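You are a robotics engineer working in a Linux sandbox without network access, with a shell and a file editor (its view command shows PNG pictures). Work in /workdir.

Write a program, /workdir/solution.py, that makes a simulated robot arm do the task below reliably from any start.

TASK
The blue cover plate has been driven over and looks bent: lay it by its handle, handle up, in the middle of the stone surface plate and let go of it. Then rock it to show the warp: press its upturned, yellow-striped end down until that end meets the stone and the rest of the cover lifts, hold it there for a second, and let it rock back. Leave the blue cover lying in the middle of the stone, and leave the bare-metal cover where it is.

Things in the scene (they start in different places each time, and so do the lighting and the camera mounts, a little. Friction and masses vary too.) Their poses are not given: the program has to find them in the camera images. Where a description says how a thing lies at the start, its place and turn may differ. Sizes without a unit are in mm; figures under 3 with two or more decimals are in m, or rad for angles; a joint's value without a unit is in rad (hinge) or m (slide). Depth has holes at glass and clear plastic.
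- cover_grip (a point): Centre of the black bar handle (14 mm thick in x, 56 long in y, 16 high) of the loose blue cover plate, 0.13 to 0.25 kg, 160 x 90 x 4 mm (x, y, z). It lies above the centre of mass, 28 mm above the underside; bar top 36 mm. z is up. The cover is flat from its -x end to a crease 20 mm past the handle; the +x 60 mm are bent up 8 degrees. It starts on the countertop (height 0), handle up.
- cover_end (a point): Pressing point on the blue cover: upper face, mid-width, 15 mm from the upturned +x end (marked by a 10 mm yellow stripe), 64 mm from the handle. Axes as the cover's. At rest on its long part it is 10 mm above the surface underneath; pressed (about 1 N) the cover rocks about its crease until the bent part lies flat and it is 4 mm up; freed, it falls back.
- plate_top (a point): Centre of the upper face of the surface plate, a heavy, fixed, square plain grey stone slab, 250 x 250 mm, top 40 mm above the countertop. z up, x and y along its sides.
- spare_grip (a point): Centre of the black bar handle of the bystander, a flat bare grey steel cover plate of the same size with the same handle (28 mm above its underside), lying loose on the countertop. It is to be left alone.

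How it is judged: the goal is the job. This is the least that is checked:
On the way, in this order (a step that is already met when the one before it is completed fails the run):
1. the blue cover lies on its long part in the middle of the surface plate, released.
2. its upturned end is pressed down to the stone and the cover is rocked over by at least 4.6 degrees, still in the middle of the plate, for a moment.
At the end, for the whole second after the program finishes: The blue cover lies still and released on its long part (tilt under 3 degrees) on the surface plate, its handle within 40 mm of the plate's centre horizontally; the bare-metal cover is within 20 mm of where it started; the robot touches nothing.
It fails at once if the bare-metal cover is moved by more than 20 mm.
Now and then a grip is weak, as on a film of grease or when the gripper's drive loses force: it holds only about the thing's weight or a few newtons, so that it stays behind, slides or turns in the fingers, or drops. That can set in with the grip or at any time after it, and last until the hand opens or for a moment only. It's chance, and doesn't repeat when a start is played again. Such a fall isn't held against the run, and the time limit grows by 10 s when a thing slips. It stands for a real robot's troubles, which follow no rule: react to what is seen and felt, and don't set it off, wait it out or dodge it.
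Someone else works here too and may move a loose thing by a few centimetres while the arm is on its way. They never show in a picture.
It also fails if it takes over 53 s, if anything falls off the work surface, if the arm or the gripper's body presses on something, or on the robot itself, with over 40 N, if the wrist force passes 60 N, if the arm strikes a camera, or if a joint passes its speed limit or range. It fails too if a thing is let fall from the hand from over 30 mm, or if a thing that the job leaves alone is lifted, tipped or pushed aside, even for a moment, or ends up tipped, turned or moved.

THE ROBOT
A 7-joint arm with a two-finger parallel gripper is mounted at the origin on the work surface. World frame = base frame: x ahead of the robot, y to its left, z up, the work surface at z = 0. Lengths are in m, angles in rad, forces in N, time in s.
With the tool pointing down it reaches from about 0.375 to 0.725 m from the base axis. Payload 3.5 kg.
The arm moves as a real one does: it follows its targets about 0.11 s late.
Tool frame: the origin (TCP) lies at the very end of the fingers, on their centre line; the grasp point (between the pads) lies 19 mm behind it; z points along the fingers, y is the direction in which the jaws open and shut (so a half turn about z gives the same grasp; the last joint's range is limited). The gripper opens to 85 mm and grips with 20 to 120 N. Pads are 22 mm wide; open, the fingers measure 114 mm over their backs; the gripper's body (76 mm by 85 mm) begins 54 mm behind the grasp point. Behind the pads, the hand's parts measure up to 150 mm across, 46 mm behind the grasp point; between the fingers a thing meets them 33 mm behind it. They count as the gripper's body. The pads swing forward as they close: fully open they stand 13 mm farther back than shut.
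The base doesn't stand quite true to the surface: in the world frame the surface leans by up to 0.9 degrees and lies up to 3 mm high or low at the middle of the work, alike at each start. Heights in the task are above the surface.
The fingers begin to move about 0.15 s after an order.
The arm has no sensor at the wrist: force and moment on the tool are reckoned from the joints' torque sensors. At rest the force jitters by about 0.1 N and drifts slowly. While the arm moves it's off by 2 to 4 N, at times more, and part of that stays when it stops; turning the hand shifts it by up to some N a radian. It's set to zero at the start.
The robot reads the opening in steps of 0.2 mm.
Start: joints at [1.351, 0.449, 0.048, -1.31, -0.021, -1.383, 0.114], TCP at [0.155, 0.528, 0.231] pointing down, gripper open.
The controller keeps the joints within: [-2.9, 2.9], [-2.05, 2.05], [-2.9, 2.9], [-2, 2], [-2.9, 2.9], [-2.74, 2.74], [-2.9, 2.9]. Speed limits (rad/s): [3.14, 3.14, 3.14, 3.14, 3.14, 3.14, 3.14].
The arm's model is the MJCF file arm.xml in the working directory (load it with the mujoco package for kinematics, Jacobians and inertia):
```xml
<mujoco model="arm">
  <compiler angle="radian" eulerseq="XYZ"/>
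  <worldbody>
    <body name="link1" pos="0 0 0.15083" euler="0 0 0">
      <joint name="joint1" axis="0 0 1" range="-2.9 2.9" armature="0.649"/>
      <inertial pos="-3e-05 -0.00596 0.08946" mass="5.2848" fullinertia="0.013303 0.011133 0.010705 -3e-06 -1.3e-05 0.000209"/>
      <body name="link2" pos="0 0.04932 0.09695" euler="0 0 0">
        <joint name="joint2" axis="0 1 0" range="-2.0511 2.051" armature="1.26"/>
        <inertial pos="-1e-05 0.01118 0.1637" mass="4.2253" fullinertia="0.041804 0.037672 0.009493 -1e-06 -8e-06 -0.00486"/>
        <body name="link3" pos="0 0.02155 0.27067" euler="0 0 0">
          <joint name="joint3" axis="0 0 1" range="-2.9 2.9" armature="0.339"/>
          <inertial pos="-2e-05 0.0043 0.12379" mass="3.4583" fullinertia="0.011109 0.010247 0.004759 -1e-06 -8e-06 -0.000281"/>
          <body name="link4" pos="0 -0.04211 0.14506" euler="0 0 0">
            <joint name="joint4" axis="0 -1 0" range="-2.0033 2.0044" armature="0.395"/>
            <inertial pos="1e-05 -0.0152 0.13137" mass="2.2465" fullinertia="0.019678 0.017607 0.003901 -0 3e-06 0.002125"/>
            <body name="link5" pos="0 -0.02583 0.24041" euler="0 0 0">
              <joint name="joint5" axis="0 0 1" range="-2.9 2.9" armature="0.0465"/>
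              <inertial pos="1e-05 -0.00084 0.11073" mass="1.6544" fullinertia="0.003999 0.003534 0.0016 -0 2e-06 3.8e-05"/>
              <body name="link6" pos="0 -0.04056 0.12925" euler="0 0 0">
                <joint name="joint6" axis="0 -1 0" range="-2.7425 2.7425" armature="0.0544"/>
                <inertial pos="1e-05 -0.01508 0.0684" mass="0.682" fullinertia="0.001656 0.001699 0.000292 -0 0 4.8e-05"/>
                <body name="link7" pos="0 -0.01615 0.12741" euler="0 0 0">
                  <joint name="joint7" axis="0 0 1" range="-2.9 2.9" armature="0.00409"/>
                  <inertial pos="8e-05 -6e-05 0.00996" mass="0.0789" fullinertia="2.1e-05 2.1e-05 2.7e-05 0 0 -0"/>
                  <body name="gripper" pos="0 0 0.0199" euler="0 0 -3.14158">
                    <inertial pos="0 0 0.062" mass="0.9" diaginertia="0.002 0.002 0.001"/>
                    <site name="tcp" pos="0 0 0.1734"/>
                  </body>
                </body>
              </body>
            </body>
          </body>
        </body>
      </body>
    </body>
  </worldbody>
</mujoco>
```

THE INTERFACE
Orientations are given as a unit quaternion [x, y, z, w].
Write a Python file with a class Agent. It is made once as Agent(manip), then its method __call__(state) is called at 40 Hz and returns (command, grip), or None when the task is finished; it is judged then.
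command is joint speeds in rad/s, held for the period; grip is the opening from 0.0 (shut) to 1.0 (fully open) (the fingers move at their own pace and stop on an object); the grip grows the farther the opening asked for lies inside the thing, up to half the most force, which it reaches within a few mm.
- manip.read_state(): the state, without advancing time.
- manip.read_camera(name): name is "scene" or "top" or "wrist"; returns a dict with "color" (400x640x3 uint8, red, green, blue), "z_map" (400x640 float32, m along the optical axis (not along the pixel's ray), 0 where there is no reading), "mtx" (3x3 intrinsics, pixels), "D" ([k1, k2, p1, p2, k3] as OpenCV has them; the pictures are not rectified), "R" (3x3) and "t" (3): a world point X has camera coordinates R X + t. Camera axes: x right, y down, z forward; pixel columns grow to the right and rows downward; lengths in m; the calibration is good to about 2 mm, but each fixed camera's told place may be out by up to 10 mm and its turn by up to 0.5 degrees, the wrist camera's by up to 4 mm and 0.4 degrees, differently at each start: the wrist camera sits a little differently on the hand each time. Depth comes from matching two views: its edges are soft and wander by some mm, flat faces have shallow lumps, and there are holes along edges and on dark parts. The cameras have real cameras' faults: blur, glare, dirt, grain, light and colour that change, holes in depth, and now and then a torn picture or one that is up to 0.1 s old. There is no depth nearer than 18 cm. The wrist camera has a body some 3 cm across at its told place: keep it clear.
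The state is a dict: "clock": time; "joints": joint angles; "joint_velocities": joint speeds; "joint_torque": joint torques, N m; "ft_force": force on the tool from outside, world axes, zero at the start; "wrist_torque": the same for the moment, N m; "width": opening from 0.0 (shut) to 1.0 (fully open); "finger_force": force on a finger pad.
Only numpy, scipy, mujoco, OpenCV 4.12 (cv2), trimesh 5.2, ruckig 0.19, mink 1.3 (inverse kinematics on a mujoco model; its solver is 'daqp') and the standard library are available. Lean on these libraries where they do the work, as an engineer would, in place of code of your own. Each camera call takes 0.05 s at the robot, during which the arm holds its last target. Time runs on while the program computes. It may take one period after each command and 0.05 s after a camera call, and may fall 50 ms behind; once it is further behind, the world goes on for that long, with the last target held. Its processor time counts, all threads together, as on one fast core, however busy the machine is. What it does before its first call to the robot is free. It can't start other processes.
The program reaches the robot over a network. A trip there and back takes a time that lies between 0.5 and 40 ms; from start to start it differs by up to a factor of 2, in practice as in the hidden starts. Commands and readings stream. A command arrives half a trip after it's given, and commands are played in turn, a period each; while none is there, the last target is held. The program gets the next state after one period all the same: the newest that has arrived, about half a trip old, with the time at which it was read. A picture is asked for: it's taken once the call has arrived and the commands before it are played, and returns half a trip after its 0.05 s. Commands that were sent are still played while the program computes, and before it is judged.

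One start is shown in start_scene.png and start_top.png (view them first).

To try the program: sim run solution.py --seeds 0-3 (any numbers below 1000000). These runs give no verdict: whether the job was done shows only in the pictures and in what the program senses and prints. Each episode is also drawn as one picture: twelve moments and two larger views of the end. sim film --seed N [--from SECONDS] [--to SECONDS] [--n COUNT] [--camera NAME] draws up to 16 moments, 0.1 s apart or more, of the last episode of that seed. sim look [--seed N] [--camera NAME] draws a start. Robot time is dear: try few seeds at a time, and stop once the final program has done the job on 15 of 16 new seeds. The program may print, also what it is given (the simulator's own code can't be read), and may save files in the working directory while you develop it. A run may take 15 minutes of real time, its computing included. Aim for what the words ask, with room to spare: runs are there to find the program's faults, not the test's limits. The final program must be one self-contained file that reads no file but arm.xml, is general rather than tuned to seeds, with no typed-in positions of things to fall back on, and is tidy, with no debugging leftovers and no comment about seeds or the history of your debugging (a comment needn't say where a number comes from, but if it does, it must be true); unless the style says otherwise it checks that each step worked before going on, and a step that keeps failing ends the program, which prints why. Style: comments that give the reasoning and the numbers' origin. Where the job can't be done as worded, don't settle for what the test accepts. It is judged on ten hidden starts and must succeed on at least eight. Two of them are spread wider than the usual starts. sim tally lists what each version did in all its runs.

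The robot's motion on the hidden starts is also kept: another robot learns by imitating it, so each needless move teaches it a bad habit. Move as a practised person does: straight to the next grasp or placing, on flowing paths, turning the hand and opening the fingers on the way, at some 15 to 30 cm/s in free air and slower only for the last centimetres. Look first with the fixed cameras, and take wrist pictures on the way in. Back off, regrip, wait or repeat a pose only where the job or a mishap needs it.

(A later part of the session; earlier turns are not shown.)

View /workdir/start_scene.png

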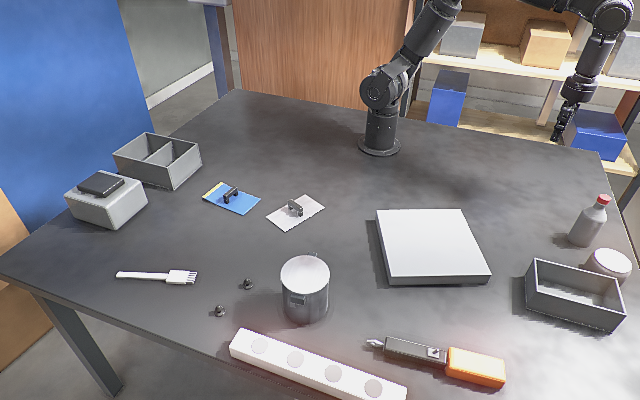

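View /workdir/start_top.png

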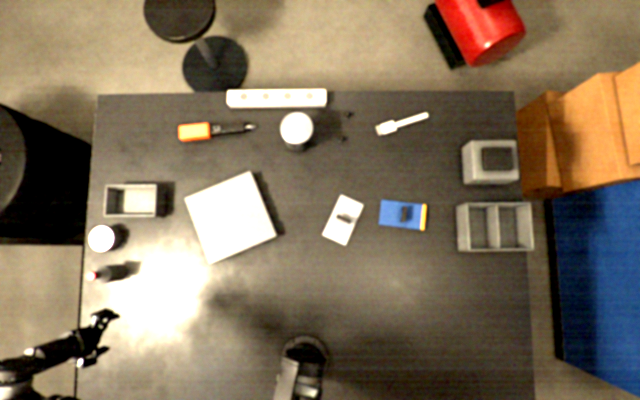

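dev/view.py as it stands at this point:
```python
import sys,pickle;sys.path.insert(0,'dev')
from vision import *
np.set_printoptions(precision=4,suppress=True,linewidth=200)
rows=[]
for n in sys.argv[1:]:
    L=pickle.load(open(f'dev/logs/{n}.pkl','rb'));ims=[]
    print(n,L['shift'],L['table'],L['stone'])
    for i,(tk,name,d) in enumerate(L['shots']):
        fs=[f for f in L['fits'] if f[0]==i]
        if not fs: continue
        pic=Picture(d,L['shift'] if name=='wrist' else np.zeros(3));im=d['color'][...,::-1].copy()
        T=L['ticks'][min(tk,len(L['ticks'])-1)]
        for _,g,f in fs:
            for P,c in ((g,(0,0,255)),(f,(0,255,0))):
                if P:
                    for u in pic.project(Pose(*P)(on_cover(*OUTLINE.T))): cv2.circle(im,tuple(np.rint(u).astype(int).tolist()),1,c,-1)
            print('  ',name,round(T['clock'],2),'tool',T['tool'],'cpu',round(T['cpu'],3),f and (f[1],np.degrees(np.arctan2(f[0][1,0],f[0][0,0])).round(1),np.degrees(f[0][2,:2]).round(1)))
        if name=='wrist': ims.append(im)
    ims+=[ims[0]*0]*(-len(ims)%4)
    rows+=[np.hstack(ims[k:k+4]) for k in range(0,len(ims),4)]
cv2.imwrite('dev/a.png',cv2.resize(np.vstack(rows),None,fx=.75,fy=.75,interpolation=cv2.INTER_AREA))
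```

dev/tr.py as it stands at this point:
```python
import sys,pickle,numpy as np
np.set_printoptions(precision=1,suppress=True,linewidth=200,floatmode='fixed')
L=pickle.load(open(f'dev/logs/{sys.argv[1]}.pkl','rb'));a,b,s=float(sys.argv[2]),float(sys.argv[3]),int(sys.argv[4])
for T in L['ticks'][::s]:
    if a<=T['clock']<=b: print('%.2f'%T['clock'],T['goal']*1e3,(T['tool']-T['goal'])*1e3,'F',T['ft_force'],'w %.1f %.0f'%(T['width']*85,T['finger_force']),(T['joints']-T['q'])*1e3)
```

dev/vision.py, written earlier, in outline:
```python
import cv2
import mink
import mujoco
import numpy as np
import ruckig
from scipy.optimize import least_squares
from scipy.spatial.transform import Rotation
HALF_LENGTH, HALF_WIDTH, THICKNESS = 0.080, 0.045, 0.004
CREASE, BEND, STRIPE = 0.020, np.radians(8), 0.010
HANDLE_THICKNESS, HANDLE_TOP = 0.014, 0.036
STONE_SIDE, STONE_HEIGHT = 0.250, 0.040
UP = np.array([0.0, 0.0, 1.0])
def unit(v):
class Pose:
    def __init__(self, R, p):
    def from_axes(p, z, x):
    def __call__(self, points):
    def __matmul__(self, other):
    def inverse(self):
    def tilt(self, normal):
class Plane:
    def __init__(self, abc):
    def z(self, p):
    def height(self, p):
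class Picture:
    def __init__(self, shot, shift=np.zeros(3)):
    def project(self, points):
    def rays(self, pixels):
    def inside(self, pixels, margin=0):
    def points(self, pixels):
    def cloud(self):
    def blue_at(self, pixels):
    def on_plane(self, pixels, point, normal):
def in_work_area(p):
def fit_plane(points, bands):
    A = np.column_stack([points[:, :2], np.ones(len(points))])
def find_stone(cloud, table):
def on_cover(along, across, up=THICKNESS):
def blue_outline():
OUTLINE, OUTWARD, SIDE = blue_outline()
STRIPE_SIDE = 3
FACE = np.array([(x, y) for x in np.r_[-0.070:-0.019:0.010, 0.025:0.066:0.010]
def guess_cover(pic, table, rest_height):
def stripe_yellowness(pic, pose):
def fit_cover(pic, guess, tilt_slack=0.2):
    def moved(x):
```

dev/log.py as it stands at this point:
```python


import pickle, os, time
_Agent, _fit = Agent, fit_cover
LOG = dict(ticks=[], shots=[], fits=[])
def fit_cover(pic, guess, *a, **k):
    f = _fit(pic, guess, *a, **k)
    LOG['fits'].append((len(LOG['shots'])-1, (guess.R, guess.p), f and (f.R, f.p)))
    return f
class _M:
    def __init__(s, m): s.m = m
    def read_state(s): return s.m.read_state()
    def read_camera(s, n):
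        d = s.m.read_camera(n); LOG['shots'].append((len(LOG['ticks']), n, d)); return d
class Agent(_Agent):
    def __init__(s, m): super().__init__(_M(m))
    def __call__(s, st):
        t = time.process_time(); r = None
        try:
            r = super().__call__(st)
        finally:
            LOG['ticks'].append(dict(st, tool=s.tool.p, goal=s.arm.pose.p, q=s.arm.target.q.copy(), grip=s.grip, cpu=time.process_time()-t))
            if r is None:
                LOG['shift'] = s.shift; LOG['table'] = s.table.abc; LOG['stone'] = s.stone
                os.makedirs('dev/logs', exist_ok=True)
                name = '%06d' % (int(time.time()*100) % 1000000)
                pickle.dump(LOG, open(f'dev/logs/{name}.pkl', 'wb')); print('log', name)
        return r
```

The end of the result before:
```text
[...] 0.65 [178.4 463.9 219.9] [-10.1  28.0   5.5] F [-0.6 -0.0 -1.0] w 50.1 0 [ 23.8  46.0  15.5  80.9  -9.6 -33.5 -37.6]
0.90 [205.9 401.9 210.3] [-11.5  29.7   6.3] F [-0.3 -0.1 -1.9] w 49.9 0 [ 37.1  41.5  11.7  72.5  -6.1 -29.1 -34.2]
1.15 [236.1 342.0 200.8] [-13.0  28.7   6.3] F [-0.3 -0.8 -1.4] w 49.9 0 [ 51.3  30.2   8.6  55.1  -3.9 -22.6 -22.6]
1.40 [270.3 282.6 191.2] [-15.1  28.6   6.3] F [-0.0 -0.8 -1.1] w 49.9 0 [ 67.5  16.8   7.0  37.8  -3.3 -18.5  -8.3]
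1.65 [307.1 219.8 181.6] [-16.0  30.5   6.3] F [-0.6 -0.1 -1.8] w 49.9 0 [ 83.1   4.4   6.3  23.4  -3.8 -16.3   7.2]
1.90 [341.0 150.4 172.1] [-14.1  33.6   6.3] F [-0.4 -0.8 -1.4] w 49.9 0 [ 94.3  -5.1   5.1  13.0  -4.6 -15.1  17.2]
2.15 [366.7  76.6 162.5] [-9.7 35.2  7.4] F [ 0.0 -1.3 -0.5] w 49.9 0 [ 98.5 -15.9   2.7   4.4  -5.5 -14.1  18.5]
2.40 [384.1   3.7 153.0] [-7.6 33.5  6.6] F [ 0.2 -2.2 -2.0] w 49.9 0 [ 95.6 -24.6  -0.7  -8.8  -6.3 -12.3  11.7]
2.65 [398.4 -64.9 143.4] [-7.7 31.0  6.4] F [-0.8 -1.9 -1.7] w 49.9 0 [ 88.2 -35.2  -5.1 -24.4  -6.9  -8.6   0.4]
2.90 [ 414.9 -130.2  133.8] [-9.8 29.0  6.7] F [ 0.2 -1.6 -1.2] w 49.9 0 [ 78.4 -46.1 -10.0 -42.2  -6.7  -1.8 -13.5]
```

```bash
cd /workdir; sed -i "s/            if r is None:/            if r is None or (np.linalg.norm(st['ft_force']) > 22 and not LOG.get('d')):\n                LOG['d'] = 1/" dev/log.py; cat dev/vision.py dev/task.py dev/log.py > dev/try.py; sim run dev/try.py --seeds 0; n=$(ls -t dev/logs | head -1 | cut -c1-6); python dev/view.py $n | sed 's/np.float64//g;s/array//g'; python dev/tr.py $n 3.3 6 4
```

View /workdir/dev/a.png

```text
seed 0: stopped at 5.01 s: the force at the wrist passed 60 N (5.01 s)
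  peaks (forces smoothed over 0.04 s; joint_speed as a share of its limit): {'wrist_N': 60.63, 'joint_speed': 0.26}
  printed:
    log 419066
seed 0 drawn, picture: /workdir/pics/film_13_0.png
1 run
419066 [ 0.0012  0.0021 -0.0011] [-0.0061  0.0132  0.0088] [0.5915 0.1422 0.0471]
   top 0.0 tool [0.1517 0.5286 0.2296] cpu 0.116 (([ 0.4828, -0.2997, -0.0008]), (-51.5), ([-1.3, -0.3]))
   scene 0.0 tool [0.1517 0.5286 0.2296] cpu 0.116 (([ 0.4717, -0.3035,  0.004 ]), (-52.0), ([-1.6,  0.8]))
   wrist 3.52 tool [ 0.4591 -0.2597  0.1234] cpu 0.033 None
   wrist 4.15 tool [ 0.4763 -0.3046  0.0778] cpu 0.042 None
   wrist 4.15 tool [ 0.4763 -0.3046  0.0778] cpu 0.042 (([ 0.2047, -0.2359, -0.0053]), (-17.4), ([-0.1,  3.6]))
3.35 [ 455.9 -244.7  122.6] [-12.4  28.7   6.9] F [ 1.0 -1.0 -0.2] w 49.9 0 [ 59.3 -59.8 -14.3 -74.2  -0.5  19.2  21.4]
3.45 [ 464.6 -268.0  119.3] [-11.8  26.7   6.6] F [ 0.9 -0.1  0.7] w 49.9 0 [ 51.6 -57.8 -14.2 -74.8   1.6  21.7  15.5]
3.60 [ 471.1 -285.5  116.8] [-8.1  9.3  4.3] F [ 2.3 -4.0 -2.0] w 49.9 0 [ 19.4 -31.4 -10.8 -40.6   1.0  14.1   4.7]
3.70 [ 475.1 -296.6  112.5] [-9.0 10.4  7.1] F [ 1.5 -0.1 -0.7] w 49.9 0 [ 20.2 -33.2 -12.0 -36.4   2.0   2.3   7.3]
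3.80 [ 476.5 -301.2  103.0] [-3.5  4.6 12.8] F [ 6.4 -4.1 -1.1] w 49.9 0 [ 13.1 -27.7  -9.5 -10.1   0.7 -12.1   3.3]
3.90 [ 476.7 -301.8   91.1] [-3.7 -2.9 16.1] F [ 1.2 -1.1 -0.7] w 49.9 0 [ -0.0 -22.0  -7.7   9.4  -1.0 -28.4  -1.9]
4.00 [ 476.8 -301.8   79.1] [-1.6 -4.8 17.4] F [1.1 0.0 0.5] w 49.9 0 [ -2.2 -20.3  -6.4  16.7  -1.7 -31.3  -4.1]
4.10 [ 477.0 -301.8   67.2] [-1.1 -3.7 16.8] F [ 1.5 -1.0 -0.3] w 49.9 0 [ -0.6 -20.1  -5.5  15.4  -2.0 -31.3  -4.0]
4.26 [ 476.8 -301.6   58.0] [-0.3 -1.5  9.6] F [ 2.9 -1.3 -0.5] w 49.9 0 [  2.2 -11.4  -4.0   8.8  -2.2 -18.6  -1.8]
4.36 [ 473.5 -299.7   53.1] [ 2.8 -4.3  8.4] F [ 1.4 -1.4 -1.6] w 49.9 0 [  1.0  -2.8  -4.6  20.5  -2.4 -19.9   7.6]
4.46 [ 465.8 -295.5   48.3] [ 7.1 -7.2  7.0] F [ 3.2 -1.8  0.7] w 49.9 0 [ -1.0   9.7  -3.4  38.9  -3.4 -27.3  12.8]
4.56 [ 457.3 -290.8   40.7] [ 8.2 -8.1  8.0] F [ 2.1 -0.7 -0.4] w 49.9 0 [ -2.0  11.9  -2.8  47.3  -3.7 -36.3  14.1]
4.66 [ 448.8 -286.2   32.7] [ 8.4 -8.5  9.1] F [ 1.3 -0.9 -0.5] w 49.9 0 [ -2.5  10.1  -2.9  48.2  -4.0 -39.2  14.3]
4.76 [ 440.3 -281.5   24.7] [ 8.2 -8.7  9.3] F [ 2.5 -1.2 -1.4] w 49.9 0 [ -2.9   8.8  -3.0  47.2  -4.2 -39.7  14.3]
```

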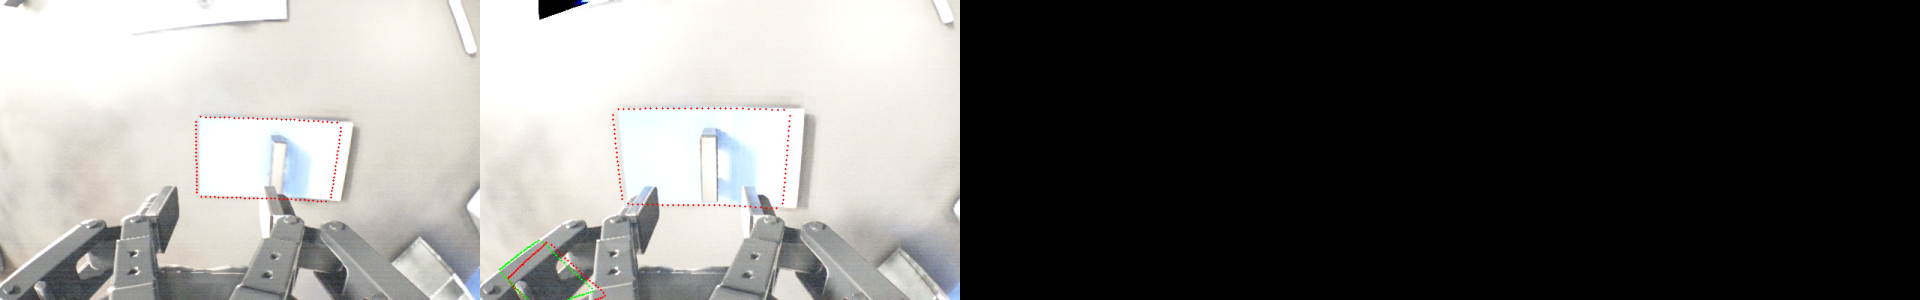

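```bash
cd /workdir; cat > dev/dep.py <<'E'
import sys,pickle;sys.path.insert(0,'dev')
from vision import *
rows=[]
for n in sys.argv[1:]:
    L=pickle.load(open(f'dev/logs/{n}.pkl','rb'));ims=[]
    W=[d for _,nm,d in L['shots'] if nm=='wrist'][1:]
    for j in (0,1,4,6):
        if j>=len(W): ims.append(np.zeros((400,640,3),np.uint8));continue
        d=W[j];pic=Picture(d);px=np.mgrid[0:400,0:640].reshape(2,-1).T[:,::-1]
        z=pic.eye(pic.rays(px)*pic.depth.reshape(-1,1))[:,2].reshape(400,640)-(0.04 if j>3 else 0)
        h=cv2.applyColorMap(np.clip((z+.01)/.055*255,0,255).astype(np.uint8),cv2.COLORMAP_TURBO);h[pic.depth==0]=0;ims.append(h)
    rows.append(np.hstack(ims))
cv2.imwrite('dev/a.png',cv2.resize(np.vstack(rows),None,fx=.75,fy=.75,interpolation=cv2.INTER_AREA))
E
python dev/dep.py 419066 412553 412498 412567
```

View /workdir/dev/a.png

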